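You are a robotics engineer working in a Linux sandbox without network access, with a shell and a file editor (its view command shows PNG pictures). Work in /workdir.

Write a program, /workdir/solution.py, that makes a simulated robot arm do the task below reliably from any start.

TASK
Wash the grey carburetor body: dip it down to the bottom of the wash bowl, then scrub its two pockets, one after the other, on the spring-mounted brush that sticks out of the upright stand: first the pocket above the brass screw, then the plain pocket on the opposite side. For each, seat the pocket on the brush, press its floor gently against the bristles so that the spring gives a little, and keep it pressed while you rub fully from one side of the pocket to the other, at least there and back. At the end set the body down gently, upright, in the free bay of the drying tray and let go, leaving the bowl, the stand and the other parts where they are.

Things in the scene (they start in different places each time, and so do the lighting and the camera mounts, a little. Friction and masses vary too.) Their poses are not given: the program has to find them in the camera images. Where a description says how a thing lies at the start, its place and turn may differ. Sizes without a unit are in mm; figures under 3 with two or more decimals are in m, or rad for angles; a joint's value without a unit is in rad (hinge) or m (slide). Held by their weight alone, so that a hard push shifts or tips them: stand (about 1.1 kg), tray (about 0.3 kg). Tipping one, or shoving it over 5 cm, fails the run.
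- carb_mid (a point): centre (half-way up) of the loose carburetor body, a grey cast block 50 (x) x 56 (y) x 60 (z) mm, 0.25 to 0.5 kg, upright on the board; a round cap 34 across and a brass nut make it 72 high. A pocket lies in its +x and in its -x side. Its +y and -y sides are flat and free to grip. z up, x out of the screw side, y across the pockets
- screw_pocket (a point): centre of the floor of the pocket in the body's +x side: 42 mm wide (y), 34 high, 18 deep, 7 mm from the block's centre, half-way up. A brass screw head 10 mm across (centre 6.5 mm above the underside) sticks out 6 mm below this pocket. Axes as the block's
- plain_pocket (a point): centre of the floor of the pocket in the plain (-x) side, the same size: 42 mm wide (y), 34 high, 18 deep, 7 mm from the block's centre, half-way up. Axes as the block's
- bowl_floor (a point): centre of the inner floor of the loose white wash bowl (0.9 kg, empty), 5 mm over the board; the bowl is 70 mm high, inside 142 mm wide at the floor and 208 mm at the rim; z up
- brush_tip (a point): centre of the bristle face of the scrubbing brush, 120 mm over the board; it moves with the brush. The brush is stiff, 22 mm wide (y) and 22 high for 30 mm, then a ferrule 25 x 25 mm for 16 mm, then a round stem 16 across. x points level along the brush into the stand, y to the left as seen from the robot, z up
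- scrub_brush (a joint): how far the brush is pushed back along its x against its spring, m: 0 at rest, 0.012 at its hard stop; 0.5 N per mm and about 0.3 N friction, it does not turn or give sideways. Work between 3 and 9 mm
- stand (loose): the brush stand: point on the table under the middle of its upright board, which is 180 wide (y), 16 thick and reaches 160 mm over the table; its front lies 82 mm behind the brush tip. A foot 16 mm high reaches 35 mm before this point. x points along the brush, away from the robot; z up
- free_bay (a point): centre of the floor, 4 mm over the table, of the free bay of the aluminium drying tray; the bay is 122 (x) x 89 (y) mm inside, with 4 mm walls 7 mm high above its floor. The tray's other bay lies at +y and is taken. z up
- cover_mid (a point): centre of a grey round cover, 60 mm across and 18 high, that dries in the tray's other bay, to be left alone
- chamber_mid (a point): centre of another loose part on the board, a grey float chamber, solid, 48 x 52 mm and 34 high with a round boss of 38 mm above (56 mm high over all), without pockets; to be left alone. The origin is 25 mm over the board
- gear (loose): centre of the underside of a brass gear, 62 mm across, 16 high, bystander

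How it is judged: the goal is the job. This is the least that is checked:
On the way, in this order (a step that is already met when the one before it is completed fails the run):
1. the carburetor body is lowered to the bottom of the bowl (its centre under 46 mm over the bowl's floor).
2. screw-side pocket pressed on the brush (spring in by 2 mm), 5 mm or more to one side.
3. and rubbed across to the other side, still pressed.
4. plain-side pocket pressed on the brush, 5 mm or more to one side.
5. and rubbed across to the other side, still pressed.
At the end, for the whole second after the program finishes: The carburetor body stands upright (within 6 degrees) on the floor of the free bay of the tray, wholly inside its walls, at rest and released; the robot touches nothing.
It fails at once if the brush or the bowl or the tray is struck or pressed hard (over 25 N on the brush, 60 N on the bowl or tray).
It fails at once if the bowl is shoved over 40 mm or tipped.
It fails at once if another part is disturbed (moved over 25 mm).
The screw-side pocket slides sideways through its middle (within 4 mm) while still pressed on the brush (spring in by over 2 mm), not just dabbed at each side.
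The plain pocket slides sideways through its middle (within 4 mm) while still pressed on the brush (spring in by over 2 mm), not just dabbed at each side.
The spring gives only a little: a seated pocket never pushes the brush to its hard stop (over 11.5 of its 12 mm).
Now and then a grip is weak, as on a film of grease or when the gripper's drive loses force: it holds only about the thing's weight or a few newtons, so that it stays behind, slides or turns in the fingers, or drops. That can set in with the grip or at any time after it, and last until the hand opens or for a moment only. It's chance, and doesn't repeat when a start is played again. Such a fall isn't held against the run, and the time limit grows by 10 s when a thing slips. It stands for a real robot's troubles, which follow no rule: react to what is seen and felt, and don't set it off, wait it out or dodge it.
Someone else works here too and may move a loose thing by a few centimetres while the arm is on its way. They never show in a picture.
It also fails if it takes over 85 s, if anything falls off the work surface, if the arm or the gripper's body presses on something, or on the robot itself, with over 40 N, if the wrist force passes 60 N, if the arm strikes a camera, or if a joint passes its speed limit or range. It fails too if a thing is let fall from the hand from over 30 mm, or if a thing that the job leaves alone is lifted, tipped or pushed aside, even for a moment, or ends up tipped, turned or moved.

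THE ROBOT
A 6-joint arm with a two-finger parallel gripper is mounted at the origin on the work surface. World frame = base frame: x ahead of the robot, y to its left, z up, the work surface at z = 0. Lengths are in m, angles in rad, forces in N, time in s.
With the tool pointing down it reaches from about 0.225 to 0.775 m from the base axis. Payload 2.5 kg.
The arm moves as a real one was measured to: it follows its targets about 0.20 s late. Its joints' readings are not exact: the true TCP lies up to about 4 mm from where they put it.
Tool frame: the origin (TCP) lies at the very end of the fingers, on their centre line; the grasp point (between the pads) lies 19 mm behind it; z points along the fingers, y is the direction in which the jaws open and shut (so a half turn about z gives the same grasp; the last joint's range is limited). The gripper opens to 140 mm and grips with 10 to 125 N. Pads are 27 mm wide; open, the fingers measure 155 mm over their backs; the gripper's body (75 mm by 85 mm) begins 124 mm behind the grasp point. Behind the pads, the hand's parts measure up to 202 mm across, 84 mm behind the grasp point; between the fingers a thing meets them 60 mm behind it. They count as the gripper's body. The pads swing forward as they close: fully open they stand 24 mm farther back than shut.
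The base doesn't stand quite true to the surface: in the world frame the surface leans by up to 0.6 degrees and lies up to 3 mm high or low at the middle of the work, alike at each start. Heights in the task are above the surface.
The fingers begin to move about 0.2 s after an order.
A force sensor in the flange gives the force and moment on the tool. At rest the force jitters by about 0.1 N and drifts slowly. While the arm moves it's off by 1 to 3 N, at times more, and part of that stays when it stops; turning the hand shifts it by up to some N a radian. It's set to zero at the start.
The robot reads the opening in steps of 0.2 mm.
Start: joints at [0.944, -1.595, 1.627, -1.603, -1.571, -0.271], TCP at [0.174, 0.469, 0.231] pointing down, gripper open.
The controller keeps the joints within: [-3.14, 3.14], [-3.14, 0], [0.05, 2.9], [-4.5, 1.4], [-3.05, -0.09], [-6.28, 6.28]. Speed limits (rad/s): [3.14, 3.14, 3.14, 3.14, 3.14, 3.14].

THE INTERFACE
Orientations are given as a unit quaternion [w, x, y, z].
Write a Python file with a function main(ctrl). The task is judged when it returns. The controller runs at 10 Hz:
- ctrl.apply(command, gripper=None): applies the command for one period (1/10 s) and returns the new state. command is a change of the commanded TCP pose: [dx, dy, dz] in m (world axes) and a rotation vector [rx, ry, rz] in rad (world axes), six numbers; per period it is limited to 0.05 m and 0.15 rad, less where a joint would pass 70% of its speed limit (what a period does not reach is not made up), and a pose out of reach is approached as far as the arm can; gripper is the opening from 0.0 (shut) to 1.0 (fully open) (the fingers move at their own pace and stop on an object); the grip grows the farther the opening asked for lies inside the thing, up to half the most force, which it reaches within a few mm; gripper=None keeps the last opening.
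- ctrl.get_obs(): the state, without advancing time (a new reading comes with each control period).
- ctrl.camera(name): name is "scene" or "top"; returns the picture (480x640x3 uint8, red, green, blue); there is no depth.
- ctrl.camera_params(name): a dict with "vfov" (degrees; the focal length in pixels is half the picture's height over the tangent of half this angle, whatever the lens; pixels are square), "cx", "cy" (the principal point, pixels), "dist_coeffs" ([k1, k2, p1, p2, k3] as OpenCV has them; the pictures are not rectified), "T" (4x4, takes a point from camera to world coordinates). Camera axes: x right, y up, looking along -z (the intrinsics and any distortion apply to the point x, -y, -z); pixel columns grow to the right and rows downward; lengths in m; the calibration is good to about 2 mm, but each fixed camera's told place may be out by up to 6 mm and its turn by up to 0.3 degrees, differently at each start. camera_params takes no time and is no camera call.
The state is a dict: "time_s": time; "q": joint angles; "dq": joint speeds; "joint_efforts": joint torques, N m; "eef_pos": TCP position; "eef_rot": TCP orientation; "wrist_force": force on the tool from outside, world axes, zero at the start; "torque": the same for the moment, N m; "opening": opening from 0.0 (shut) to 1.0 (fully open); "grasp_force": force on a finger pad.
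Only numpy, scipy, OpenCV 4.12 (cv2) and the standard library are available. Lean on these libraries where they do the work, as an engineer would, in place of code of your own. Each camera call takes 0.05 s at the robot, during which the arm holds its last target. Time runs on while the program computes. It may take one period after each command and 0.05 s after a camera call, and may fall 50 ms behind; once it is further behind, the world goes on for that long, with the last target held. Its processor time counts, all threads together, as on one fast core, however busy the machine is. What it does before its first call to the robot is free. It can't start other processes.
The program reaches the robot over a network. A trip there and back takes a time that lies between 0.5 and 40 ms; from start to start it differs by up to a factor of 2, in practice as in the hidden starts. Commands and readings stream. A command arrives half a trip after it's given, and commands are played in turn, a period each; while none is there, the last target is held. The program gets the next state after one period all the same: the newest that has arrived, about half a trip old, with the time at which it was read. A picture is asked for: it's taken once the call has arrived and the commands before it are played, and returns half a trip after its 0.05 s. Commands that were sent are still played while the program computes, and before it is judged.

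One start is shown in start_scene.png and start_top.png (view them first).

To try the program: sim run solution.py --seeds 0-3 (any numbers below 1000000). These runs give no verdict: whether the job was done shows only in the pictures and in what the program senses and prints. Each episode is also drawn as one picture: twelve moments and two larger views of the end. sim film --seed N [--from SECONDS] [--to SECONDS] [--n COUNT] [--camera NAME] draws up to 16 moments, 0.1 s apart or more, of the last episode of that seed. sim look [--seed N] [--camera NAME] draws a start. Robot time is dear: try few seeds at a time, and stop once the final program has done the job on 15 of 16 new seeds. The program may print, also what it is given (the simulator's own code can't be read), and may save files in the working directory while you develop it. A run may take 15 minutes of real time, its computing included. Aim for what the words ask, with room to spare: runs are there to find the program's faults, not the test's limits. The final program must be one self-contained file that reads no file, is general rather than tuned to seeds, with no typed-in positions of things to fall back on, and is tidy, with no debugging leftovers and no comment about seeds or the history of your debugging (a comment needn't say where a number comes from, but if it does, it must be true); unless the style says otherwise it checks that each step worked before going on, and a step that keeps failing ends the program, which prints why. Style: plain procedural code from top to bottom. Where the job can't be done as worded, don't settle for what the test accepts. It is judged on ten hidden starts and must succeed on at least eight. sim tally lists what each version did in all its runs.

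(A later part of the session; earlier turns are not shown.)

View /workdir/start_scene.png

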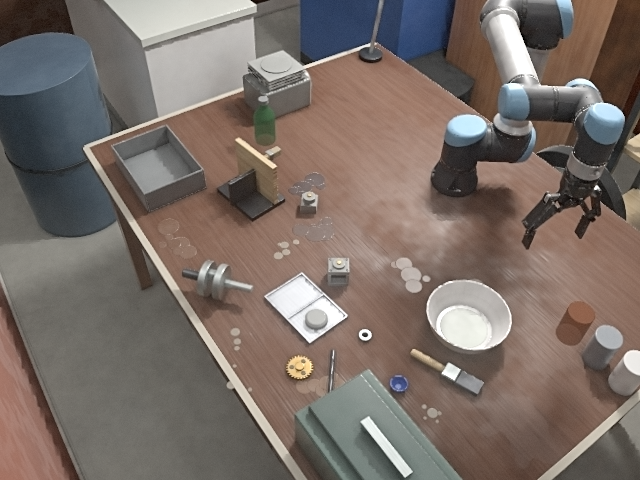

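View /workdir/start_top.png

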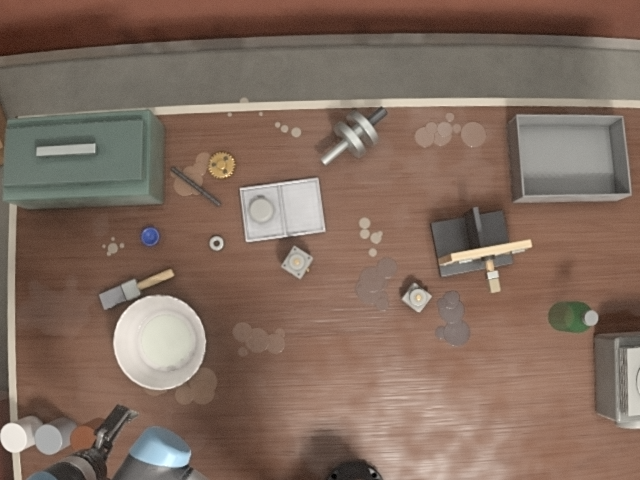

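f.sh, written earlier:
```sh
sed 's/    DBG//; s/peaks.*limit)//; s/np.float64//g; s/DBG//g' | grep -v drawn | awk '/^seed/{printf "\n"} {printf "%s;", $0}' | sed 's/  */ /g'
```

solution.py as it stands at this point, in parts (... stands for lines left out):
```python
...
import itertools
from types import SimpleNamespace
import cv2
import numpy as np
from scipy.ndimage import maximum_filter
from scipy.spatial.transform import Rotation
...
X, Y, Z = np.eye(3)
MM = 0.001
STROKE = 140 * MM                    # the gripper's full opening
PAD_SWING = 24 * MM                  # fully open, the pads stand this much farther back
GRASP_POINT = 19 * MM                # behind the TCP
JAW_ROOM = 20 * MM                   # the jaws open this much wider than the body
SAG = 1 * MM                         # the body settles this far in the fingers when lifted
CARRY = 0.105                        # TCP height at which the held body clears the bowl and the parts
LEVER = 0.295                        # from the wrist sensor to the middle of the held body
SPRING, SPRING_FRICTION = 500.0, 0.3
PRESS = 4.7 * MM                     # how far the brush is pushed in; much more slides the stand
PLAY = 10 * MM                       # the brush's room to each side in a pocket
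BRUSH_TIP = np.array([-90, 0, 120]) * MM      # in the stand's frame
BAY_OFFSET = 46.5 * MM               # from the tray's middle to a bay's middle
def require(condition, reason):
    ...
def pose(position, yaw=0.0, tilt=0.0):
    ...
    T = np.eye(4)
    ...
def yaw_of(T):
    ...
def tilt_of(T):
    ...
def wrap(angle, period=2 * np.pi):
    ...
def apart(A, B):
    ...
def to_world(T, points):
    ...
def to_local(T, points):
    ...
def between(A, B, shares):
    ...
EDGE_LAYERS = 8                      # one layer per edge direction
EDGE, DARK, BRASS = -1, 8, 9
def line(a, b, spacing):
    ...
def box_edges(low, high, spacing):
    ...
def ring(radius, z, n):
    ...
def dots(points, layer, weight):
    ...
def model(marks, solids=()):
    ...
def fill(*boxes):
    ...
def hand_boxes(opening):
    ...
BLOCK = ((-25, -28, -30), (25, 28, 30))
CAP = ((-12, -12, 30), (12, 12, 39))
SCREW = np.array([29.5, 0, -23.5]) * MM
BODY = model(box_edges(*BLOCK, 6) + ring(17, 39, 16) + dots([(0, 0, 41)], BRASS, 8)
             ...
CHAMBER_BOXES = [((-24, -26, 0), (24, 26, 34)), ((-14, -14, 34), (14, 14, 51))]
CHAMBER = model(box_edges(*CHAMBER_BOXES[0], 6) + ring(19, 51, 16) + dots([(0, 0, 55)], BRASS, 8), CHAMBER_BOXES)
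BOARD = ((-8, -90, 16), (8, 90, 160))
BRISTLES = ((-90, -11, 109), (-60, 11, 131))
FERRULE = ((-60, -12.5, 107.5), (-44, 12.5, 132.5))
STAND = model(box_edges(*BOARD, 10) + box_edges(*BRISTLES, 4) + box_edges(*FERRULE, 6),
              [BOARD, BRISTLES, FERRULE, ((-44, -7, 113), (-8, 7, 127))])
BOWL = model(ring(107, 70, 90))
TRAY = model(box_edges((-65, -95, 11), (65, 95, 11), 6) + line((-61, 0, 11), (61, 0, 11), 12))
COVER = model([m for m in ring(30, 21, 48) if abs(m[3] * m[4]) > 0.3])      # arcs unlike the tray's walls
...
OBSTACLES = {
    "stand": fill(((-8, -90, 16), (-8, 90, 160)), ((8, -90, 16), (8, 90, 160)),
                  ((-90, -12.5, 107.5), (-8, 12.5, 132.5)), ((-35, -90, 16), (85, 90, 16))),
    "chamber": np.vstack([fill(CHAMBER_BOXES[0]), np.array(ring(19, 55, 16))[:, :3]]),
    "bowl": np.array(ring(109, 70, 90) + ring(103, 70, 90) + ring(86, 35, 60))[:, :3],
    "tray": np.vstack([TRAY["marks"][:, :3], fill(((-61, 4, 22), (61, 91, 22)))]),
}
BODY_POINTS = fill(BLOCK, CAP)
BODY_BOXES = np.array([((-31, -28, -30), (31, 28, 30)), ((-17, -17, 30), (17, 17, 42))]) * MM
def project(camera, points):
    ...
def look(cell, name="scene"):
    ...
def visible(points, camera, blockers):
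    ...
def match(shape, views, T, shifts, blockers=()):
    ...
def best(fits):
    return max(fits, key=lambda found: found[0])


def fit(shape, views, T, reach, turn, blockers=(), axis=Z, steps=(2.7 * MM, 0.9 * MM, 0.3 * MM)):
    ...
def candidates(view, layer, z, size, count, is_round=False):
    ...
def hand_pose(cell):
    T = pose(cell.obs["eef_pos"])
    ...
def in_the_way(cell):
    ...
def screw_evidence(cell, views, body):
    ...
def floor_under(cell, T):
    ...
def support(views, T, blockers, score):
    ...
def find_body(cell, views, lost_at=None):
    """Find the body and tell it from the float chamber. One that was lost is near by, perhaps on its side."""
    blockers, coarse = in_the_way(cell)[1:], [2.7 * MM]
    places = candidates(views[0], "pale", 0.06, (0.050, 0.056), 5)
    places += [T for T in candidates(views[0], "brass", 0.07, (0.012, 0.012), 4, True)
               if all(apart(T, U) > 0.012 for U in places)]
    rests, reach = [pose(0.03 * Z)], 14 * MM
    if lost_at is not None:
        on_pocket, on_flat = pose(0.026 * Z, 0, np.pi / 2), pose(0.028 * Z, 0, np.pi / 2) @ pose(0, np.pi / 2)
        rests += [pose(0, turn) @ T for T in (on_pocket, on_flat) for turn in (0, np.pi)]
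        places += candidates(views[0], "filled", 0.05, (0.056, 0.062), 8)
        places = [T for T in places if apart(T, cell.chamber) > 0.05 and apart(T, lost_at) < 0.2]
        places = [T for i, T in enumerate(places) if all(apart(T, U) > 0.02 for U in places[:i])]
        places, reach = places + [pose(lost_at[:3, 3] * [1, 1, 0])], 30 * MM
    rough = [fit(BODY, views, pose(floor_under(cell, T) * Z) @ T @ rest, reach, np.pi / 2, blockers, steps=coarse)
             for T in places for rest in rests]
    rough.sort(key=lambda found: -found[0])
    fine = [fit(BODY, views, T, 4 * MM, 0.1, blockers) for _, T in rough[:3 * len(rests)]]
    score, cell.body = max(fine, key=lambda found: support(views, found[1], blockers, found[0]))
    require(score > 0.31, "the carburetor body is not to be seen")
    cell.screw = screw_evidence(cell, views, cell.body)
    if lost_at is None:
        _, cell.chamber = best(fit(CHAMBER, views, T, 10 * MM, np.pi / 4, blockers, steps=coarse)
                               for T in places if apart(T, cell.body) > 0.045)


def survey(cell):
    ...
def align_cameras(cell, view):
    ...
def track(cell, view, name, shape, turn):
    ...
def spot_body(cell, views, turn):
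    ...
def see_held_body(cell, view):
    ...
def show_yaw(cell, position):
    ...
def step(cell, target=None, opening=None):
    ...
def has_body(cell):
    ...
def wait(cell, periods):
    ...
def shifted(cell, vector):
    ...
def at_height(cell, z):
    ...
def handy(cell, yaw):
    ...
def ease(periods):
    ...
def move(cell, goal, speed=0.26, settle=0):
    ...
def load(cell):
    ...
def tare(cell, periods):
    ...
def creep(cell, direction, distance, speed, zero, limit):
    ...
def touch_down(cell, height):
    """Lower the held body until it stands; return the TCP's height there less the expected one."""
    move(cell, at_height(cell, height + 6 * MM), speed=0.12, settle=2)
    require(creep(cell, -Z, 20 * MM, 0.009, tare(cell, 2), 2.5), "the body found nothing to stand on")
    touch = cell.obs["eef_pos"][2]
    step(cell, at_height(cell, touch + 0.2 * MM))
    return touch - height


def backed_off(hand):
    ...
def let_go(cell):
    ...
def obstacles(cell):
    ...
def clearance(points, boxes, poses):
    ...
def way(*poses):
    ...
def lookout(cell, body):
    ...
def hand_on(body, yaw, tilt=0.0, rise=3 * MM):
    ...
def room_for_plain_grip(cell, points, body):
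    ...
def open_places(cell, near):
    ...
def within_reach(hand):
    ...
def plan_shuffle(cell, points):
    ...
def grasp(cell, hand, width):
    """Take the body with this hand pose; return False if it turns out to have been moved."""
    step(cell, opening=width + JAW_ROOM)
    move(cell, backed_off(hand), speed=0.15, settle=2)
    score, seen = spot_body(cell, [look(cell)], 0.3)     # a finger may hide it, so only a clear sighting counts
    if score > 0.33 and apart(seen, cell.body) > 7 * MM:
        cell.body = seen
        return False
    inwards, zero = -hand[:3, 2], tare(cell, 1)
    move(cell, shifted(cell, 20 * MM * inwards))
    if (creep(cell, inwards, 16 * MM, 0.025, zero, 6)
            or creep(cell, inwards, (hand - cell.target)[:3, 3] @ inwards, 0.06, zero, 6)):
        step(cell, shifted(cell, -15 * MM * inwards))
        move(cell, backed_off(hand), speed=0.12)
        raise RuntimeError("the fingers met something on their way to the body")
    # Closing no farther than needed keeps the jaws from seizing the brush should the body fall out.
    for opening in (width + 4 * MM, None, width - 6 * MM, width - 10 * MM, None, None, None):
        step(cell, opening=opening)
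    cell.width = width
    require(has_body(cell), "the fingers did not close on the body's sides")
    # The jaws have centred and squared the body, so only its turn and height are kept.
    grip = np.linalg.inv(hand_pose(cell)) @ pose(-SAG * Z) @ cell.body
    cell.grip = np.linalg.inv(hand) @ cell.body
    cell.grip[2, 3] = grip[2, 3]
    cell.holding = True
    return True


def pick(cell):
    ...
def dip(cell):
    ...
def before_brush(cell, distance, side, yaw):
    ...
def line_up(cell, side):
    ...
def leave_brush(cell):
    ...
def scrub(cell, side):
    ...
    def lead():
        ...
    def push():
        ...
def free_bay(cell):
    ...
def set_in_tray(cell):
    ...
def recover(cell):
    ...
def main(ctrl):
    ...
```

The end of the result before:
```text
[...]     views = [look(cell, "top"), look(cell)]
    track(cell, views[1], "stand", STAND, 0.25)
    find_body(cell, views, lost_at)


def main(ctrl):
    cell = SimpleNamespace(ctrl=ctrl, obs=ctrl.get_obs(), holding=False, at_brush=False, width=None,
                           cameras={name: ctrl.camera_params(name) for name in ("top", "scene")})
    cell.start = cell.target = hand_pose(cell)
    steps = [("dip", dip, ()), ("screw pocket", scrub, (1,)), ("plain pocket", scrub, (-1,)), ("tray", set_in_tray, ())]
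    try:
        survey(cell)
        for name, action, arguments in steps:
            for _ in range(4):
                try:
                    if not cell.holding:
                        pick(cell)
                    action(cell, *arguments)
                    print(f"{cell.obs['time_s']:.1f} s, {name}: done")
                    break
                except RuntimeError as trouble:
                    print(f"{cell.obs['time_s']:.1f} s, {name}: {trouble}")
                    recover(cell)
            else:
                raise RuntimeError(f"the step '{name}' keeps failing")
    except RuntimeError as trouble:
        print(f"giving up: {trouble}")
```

```bash
cd /workdir; cp solution.py sol.py; python3 - <<'E'
exec(open('ed.py').read())
rep('''    cell.screw = screw_evidence(cell, views, cell.body)
''','''    cell.screw = np.clip(screw_evidence(cell, views, cell.body), -0.4, 0.4)      # a first guess, settled at the brush
''')
rep('height + 6 * MM), speed','height + 8 * MM), speed');rep('-Z, 20 * MM, 0.009','-Z, 22 * MM, 0.009')
rep('''    # The jaws have centred and squared the body, so only its turn and height are kept.
    grip = np.linalg.inv(hand_pose(cell)) @ pose(-SAG * Z) @ cell.body
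    cell.grip = np.linalg.inv(hand) @ cell.body
    cell.grip[2, 3] = grip[2, 3]
''','''    # The jaws centre and square the body; how deep it sits follows from the measured TCP.
    cell.grip = np.linalg.inv(hand) @ cell.body
    cell.grip[2, 3] = to_local(hand_pose(cell), cell.body[:3, 3])[2] - SAG
''')
rep('''key=lambda found: found[0])


def fit''','''key=lambda found: found[0], default=(0.0, None))


def fit''')
open('solution.py','w').write(s)
E
sim run solution.py --seeds 200-207 | tee out.txt | sh f.sh; grep drawn out.txt
```

```text

seed 200: ran (55.61 s, 1.07 s of it while the program computed); : {'wrist_N': 15.59, 'joint_speed': 0.59}; printed:; 14.8 s, dip: done; 30.6 s, screw pocket: done; 47.4 s, plain pocket: done; 54.2 s, tray: done;
seed 201: ran (51.92 s, 0.97 s of it while the program computed); : {'wrist_N': 17.14, 'joint_speed': 0.44}; printed:; 14.2 s, dip: done; 28.0 s, screw pocket: done; 43.1 s, plain pocket: done; 50.6 s, tray: done;
seed 202: ran (54.04 s, 1.08 s of it while the program computed); : {'wrist_N': 14.17, 'joint_speed': 0.56}; printed:; 15.1 s, dip: done; 30.0 s, screw pocket: done; 46.1 s, plain pocket: done; 52.7 s, tray: done;
seed 203: ran (53.78 s, 1.13 s of it while the program computed); : {'wrist_N': 15.18, 'joint_speed': 0.44}; upsets: ['carb was moved 23 mm at 3.5 s']; printed:; 15.0 s, dip: done; 29.5 s, screw pocket: done; 44.9 s, plain pocket: done; 52.4 s, tray: done;
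seed 204: ran (50.3 s, 1.14 s of it while the program computed); : {'wrist_N': 13.59, 'joint_speed': 0.44}; printed:; 13.6 s, dip: done; 27.5 s, screw pocket: done; 42.2 s, plain pocket: done; 48.9 s, tray: done;
seed 205: ran (54.49 s, 0.64 s of it while the program computed); : {'wrist_N': 11.67, 'joint_speed': 0.45}; upsets: ['carb was moved 21 mm at 2.9 s']; printed:; 15.7 s, dip: done; 30.4 s, screw pocket: done; 46.0 s, plain pocket: done; 53.1 s, tray: done;
seed 206: ran (55.38 s, 0.72 s of it while the program computed); : {'wrist_N': 11.01, 'joint_speed': 0.57}; upsets: ['carb was moved 22 mm at 2.7 s']; printed:; 15.3 s, dip: done; 30.8 s, screw pocket: done; 46.9 s, plain pocket: done; 54.0 s, tray: done;
seed 207: ran (54.89 s, 0.95 s of it while the program computed); : {'wrist_N': 13.74, 'joint_speed': 0.59}; upsets: ['carb was moved 16 mm at 2.7 s']; printed:; 15.4 s, dip: done; 30.7 s, screw pocket: done; 46.8 s, plain pocket: done; 53.5 s, tray: done;8 run;seed 200 drawn, picture: /workdir/pics/film_107_200.png
seed 201 drawn, picture: /workdir/pics/film_107_201.png
seed 202 drawn, picture: /workdir/pics/film_107_202.png
seed 203 drawn, picture: /workdir/pics/film_107_203.png
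seed 204 drawn, picture: /workdir/pics/film_107_204.png
seed 205 drawn, picture: /workdir/pics/film_107_205.png
seed 206 drawn, picture: /workdir/pics/film_107_206.png
seed 207 drawn, picture: /workdir/pics/film_107_207.png
```

```bash
cd /workdir; sim run solution.py --seeds 208-215 | tee out2.txt | sh f.sh; echo; sim tally | tail -3; python3 - <<'E'
import cv2,glob,numpy as np
ims=[]
for s in range(200,216):
    f=sorted(glob.glob('pics/film_*_%d.png'%s))[-1];im=cv2.imread(f)
    c=cv2.resize(im[675:,600:][110:350,150:450],(480,384),interpolation=cv2.INTER_CUBIC);cv2.putText(c,str(s),(5,25),0,.9,(0,255,255),2);ims.append(c)
cv2.imwrite('z.png',np.vstack([np.hstack(ims[i:i+4]) for i in range(0,16,4)]))
E
```

View /workdir/z.png

```text

seed 208: ran (52.18 s, 0.98 s of it while the program computed); : {'wrist_N': 9.5, 'joint_speed': 0.45}; printed:; 13.9 s, dip: done; 28.8 s, screw pocket: done; 43.9 s, plain pocket: done; 50.8 s, tray: done;
seed 209: ran (57.03 s, 1.24 s of it while the program computed); : {'wrist_N': 12.63, 'joint_speed': 0.45}; printed:; 17.4 s, dip: done; 32.8 s, screw pocket: done; 48.7 s, plain pocket: done; 55.7 s, tray: done;
seed 210: ran (68.1 s, 1.0 s of it while the program computed); : {'wrist_N': 29.81, 'joint_speed': 0.59}; upsets: ['carb was moved 23 mm at 2.9 s']; printed:; 12.6 s, dip: the grip has gone weak; 27.5 s, dip: done; 43.1 s, screw pocket: done; 59.3 s, plain pocket: done; 66.7 s, tray: done;
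seed 211: ran (53.67 s, 0.71 s of it while the program computed); : {'wrist_N': 16.07, 'joint_speed': 0.45}; upsets: ['carb was moved 22 mm at 2.5 s']; printed:; 14.0 s, dip: done; 29.3 s, screw pocket: done; 45.0 s, plain pocket: done; 52.3 s, tray: done;
seed 212: ran (55.4 s, 0.94 s of it while the program computed); : {'wrist_N': 10.86, 'joint_speed': 0.45}; printed:; 16.0 s, dip: done; 31.1 s, screw pocket: done; 47.2 s, plain pocket: done; 54.0 s, tray: done;
seed 213: ran (56.24 s, 1.0 s of it while the program computed); : {'wrist_N': 13.22, 'joint_speed': 0.57}; printed:; 15.7 s, dip: done; 31.2 s, screw pocket: done; 47.5 s, plain pocket: done; 54.9 s, tray: done;
seed 214: ran (53.72 s, 1.12 s of it while the program computed); : {'wrist_N': 13.84, 'joint_speed': 0.55}; upsets: ['carb was moved 24 mm at 2.5 s']; printed:; 14.4 s, dip: done; 29.8 s, screw pocket: done; 45.4 s, plain pocket: done; 52.4 s, tray: done;
seed 215: ran (52.3 s, 0.75 s of it while the program computed); : {'wrist_N': 15.54, 'joint_speed': 0.57}; upsets: ['carb was moved 25 mm at 2.2 s']; printed:; 14.2 s, dip: done; 28.4 s, screw pocket: done; 43.6 s, plain pocket: done; 50.9 s, tray: done;8 run;
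version 11, inj.py: 5 runs, on seeds 0-1,6-7,16; peak wrist force 64 N, highest fall 55 mm, largest shift of a thing to be left alone 21 mm
version 12, inj.py: 4 runs, on seeds 0-1,7,16; peak wrist force 15 N, highest fall 61 mm, largest shift of a thing to be left alone 2 mm
version 13, solution.py as it stands: 16 runs, on seeds 200-215; peak wrist force 30 N, highest fall 0 mm, largest shift of a thing to be left alone 0 mm
```

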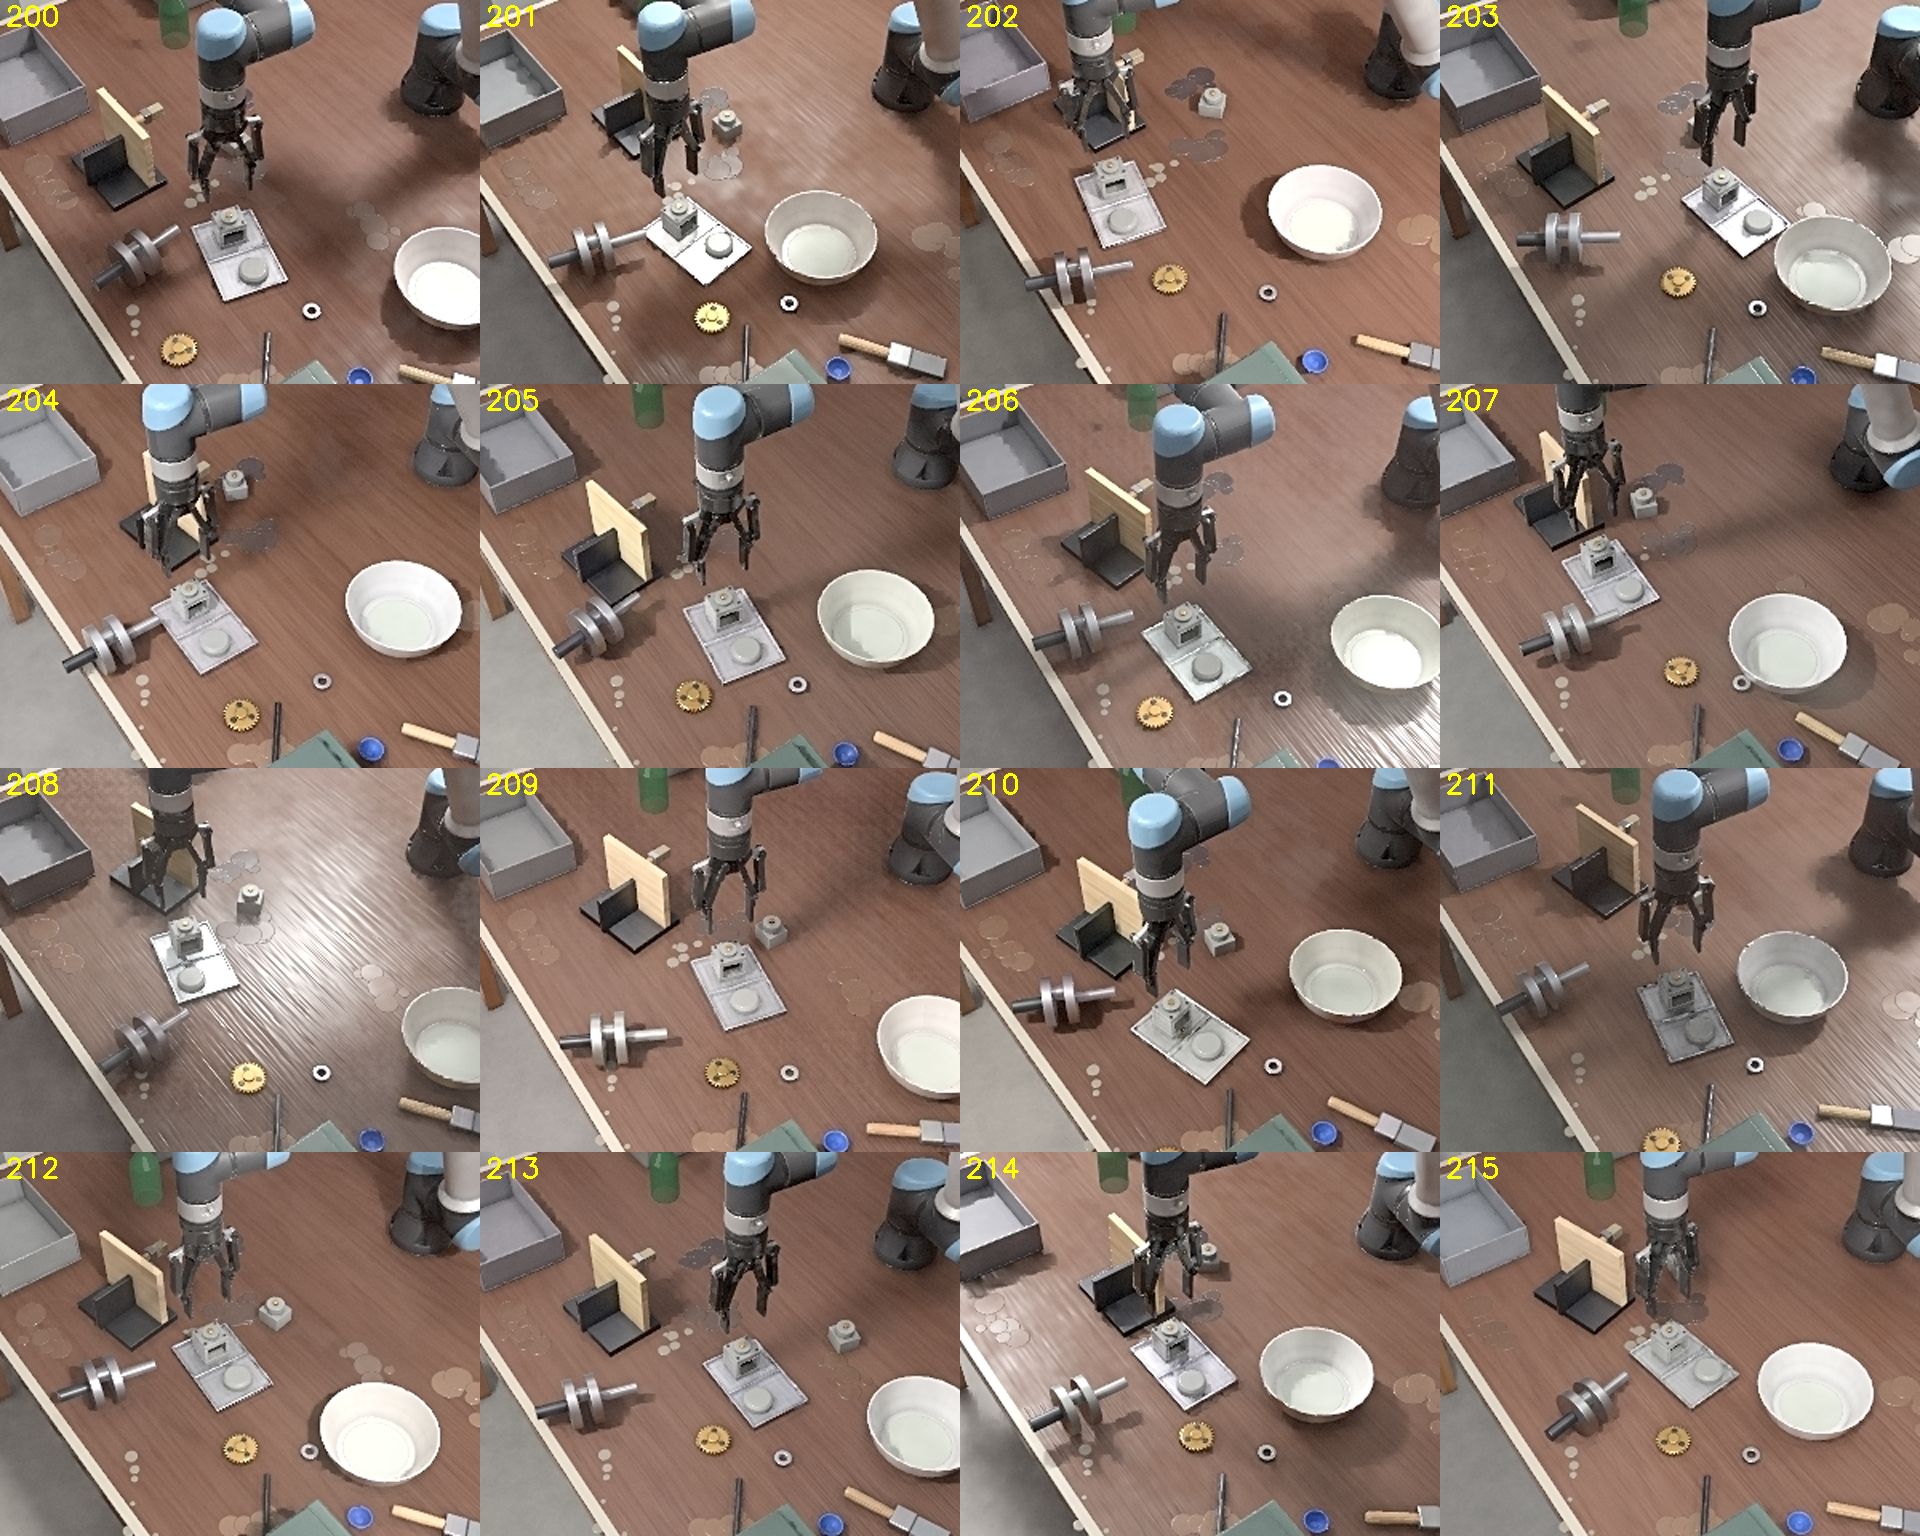

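```bash
cd /workdir; sim film --seed 210 --from 11.5 --to 22 --n 12; python3 - <<'E'
import subprocess,cv2,numpy as np
T={200:14.8,201:14.2,202:15.1,203:15.0,204:13.6,205:15.7,206:15.3,207:15.4}
ims=[]
for s,t in T.items():
    o=subprocess.run(f'sim film --seed {s} --from {t+4.3:.1f} --to {t+4.4:.1f} --n 1 --camera scene',shell=True,capture_output=True,text=True).stdout
    im=cv2.imread(o.split('picture:')[-1].strip());k=im.shape[1]/640 if im.shape[1]<1300 else 1;print(im.shape)
    ims.append(im)
import pickle;pickle.dump(ims,open('data/f.pkl','wb'))
cv2.imwrite('z.png',ims[0])
E
grep -c DBG solution.py; wc -l solution.py
```

View /workdir/z.png

```text
picture: /workdir/pics/part_2_210.png
(450, 1200, 3)
(450, 1200, 3)
(450, 1200, 3)
(450, 1200, 3)
(450, 1200, 3)
(450, 1200, 3)
(450, 1200, 3)
(450, 1200, 3)
0
847 solution.py
```

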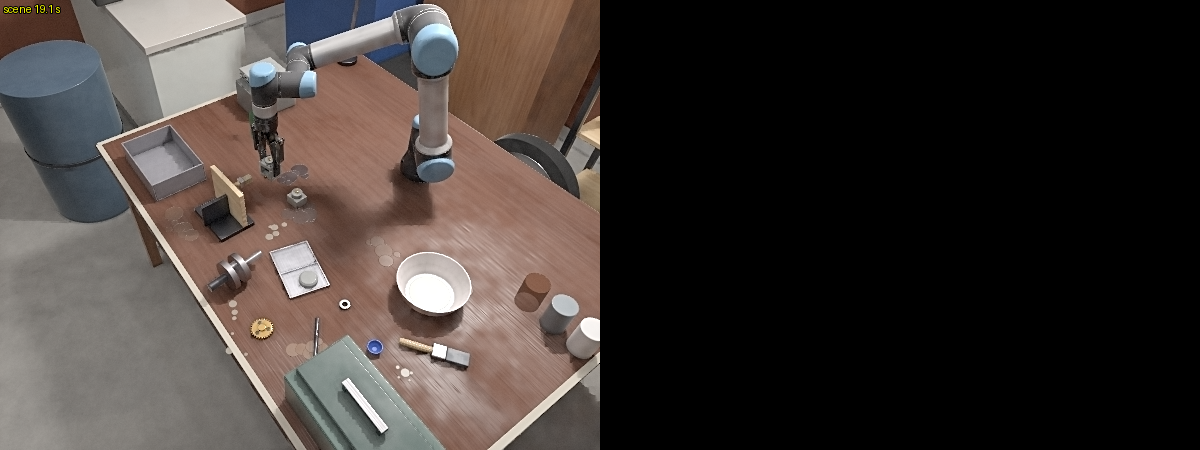

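```bash
cd /workdir; python3 - <<'E'
import pickle,cv2,numpy as np
ims=[cv2.resize(i[135:225,220:310],(480,480),interpolation=cv2.INTER_CUBIC) for i in pickle.load(open('data/f.pkl','rb'))]
cv2.imwrite('z.png',np.vstack([np.hstack(ims[:4]),np.hstack(ims[4:])]))
E
```

View /workdir/z.png

View /workdir/pics/part_2_210.png

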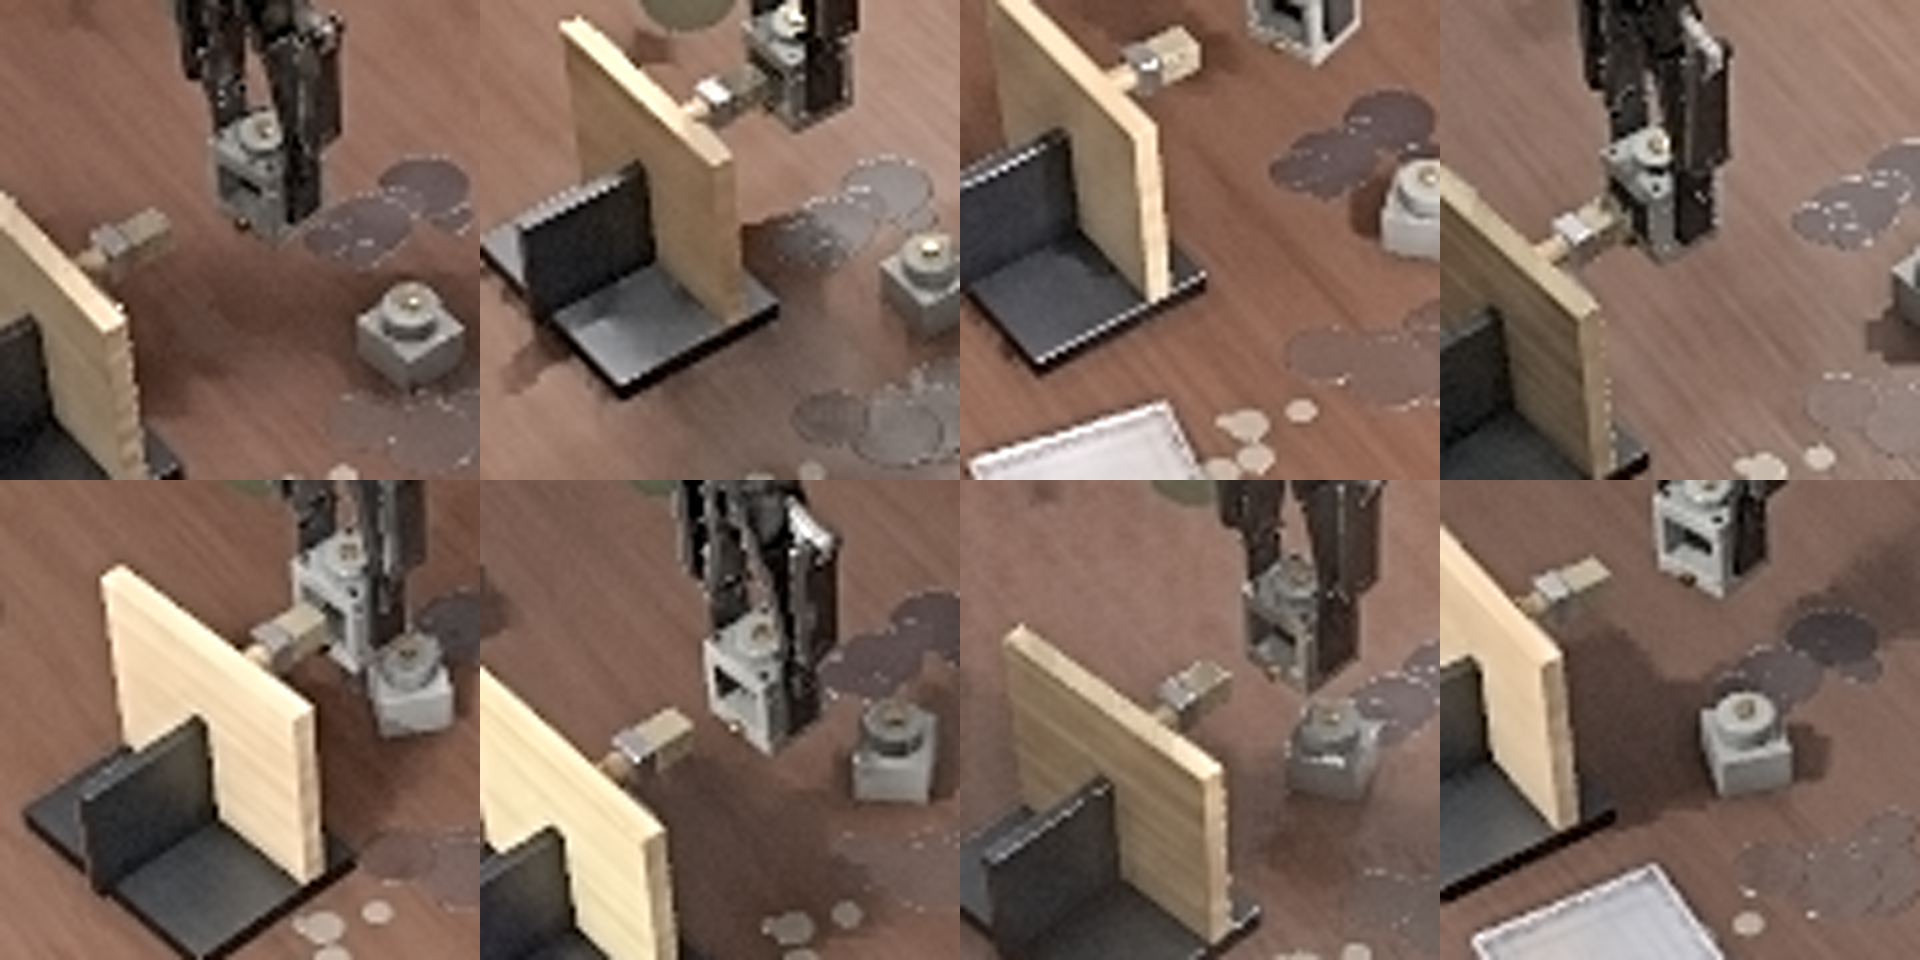

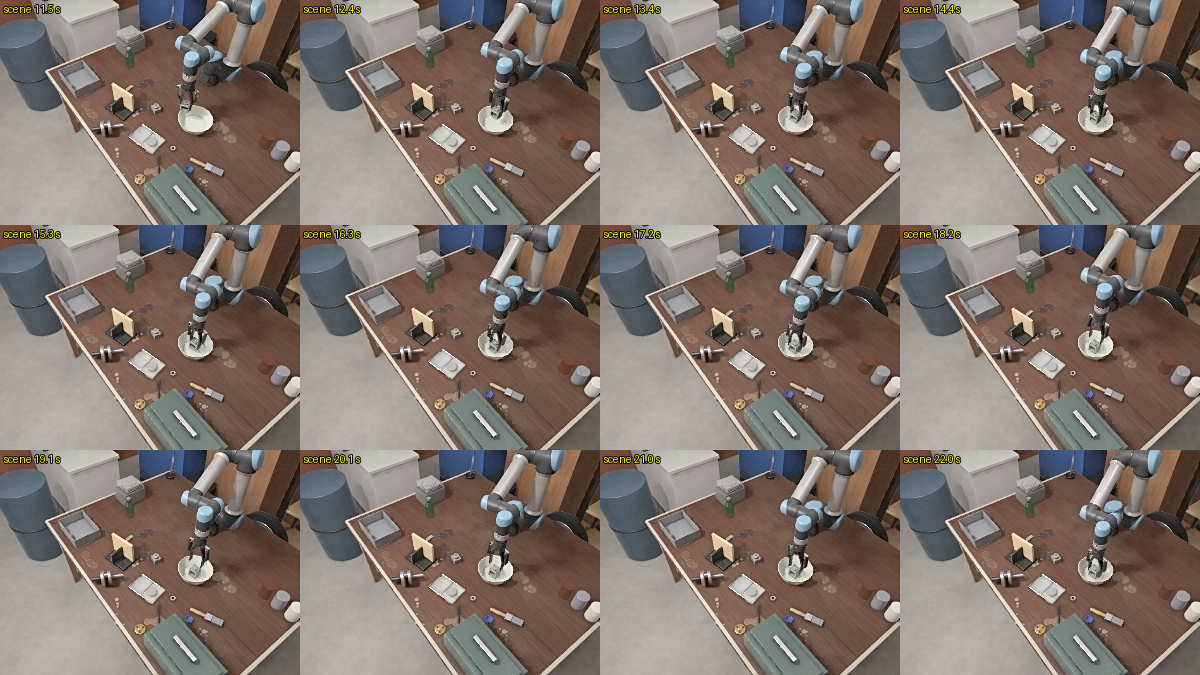

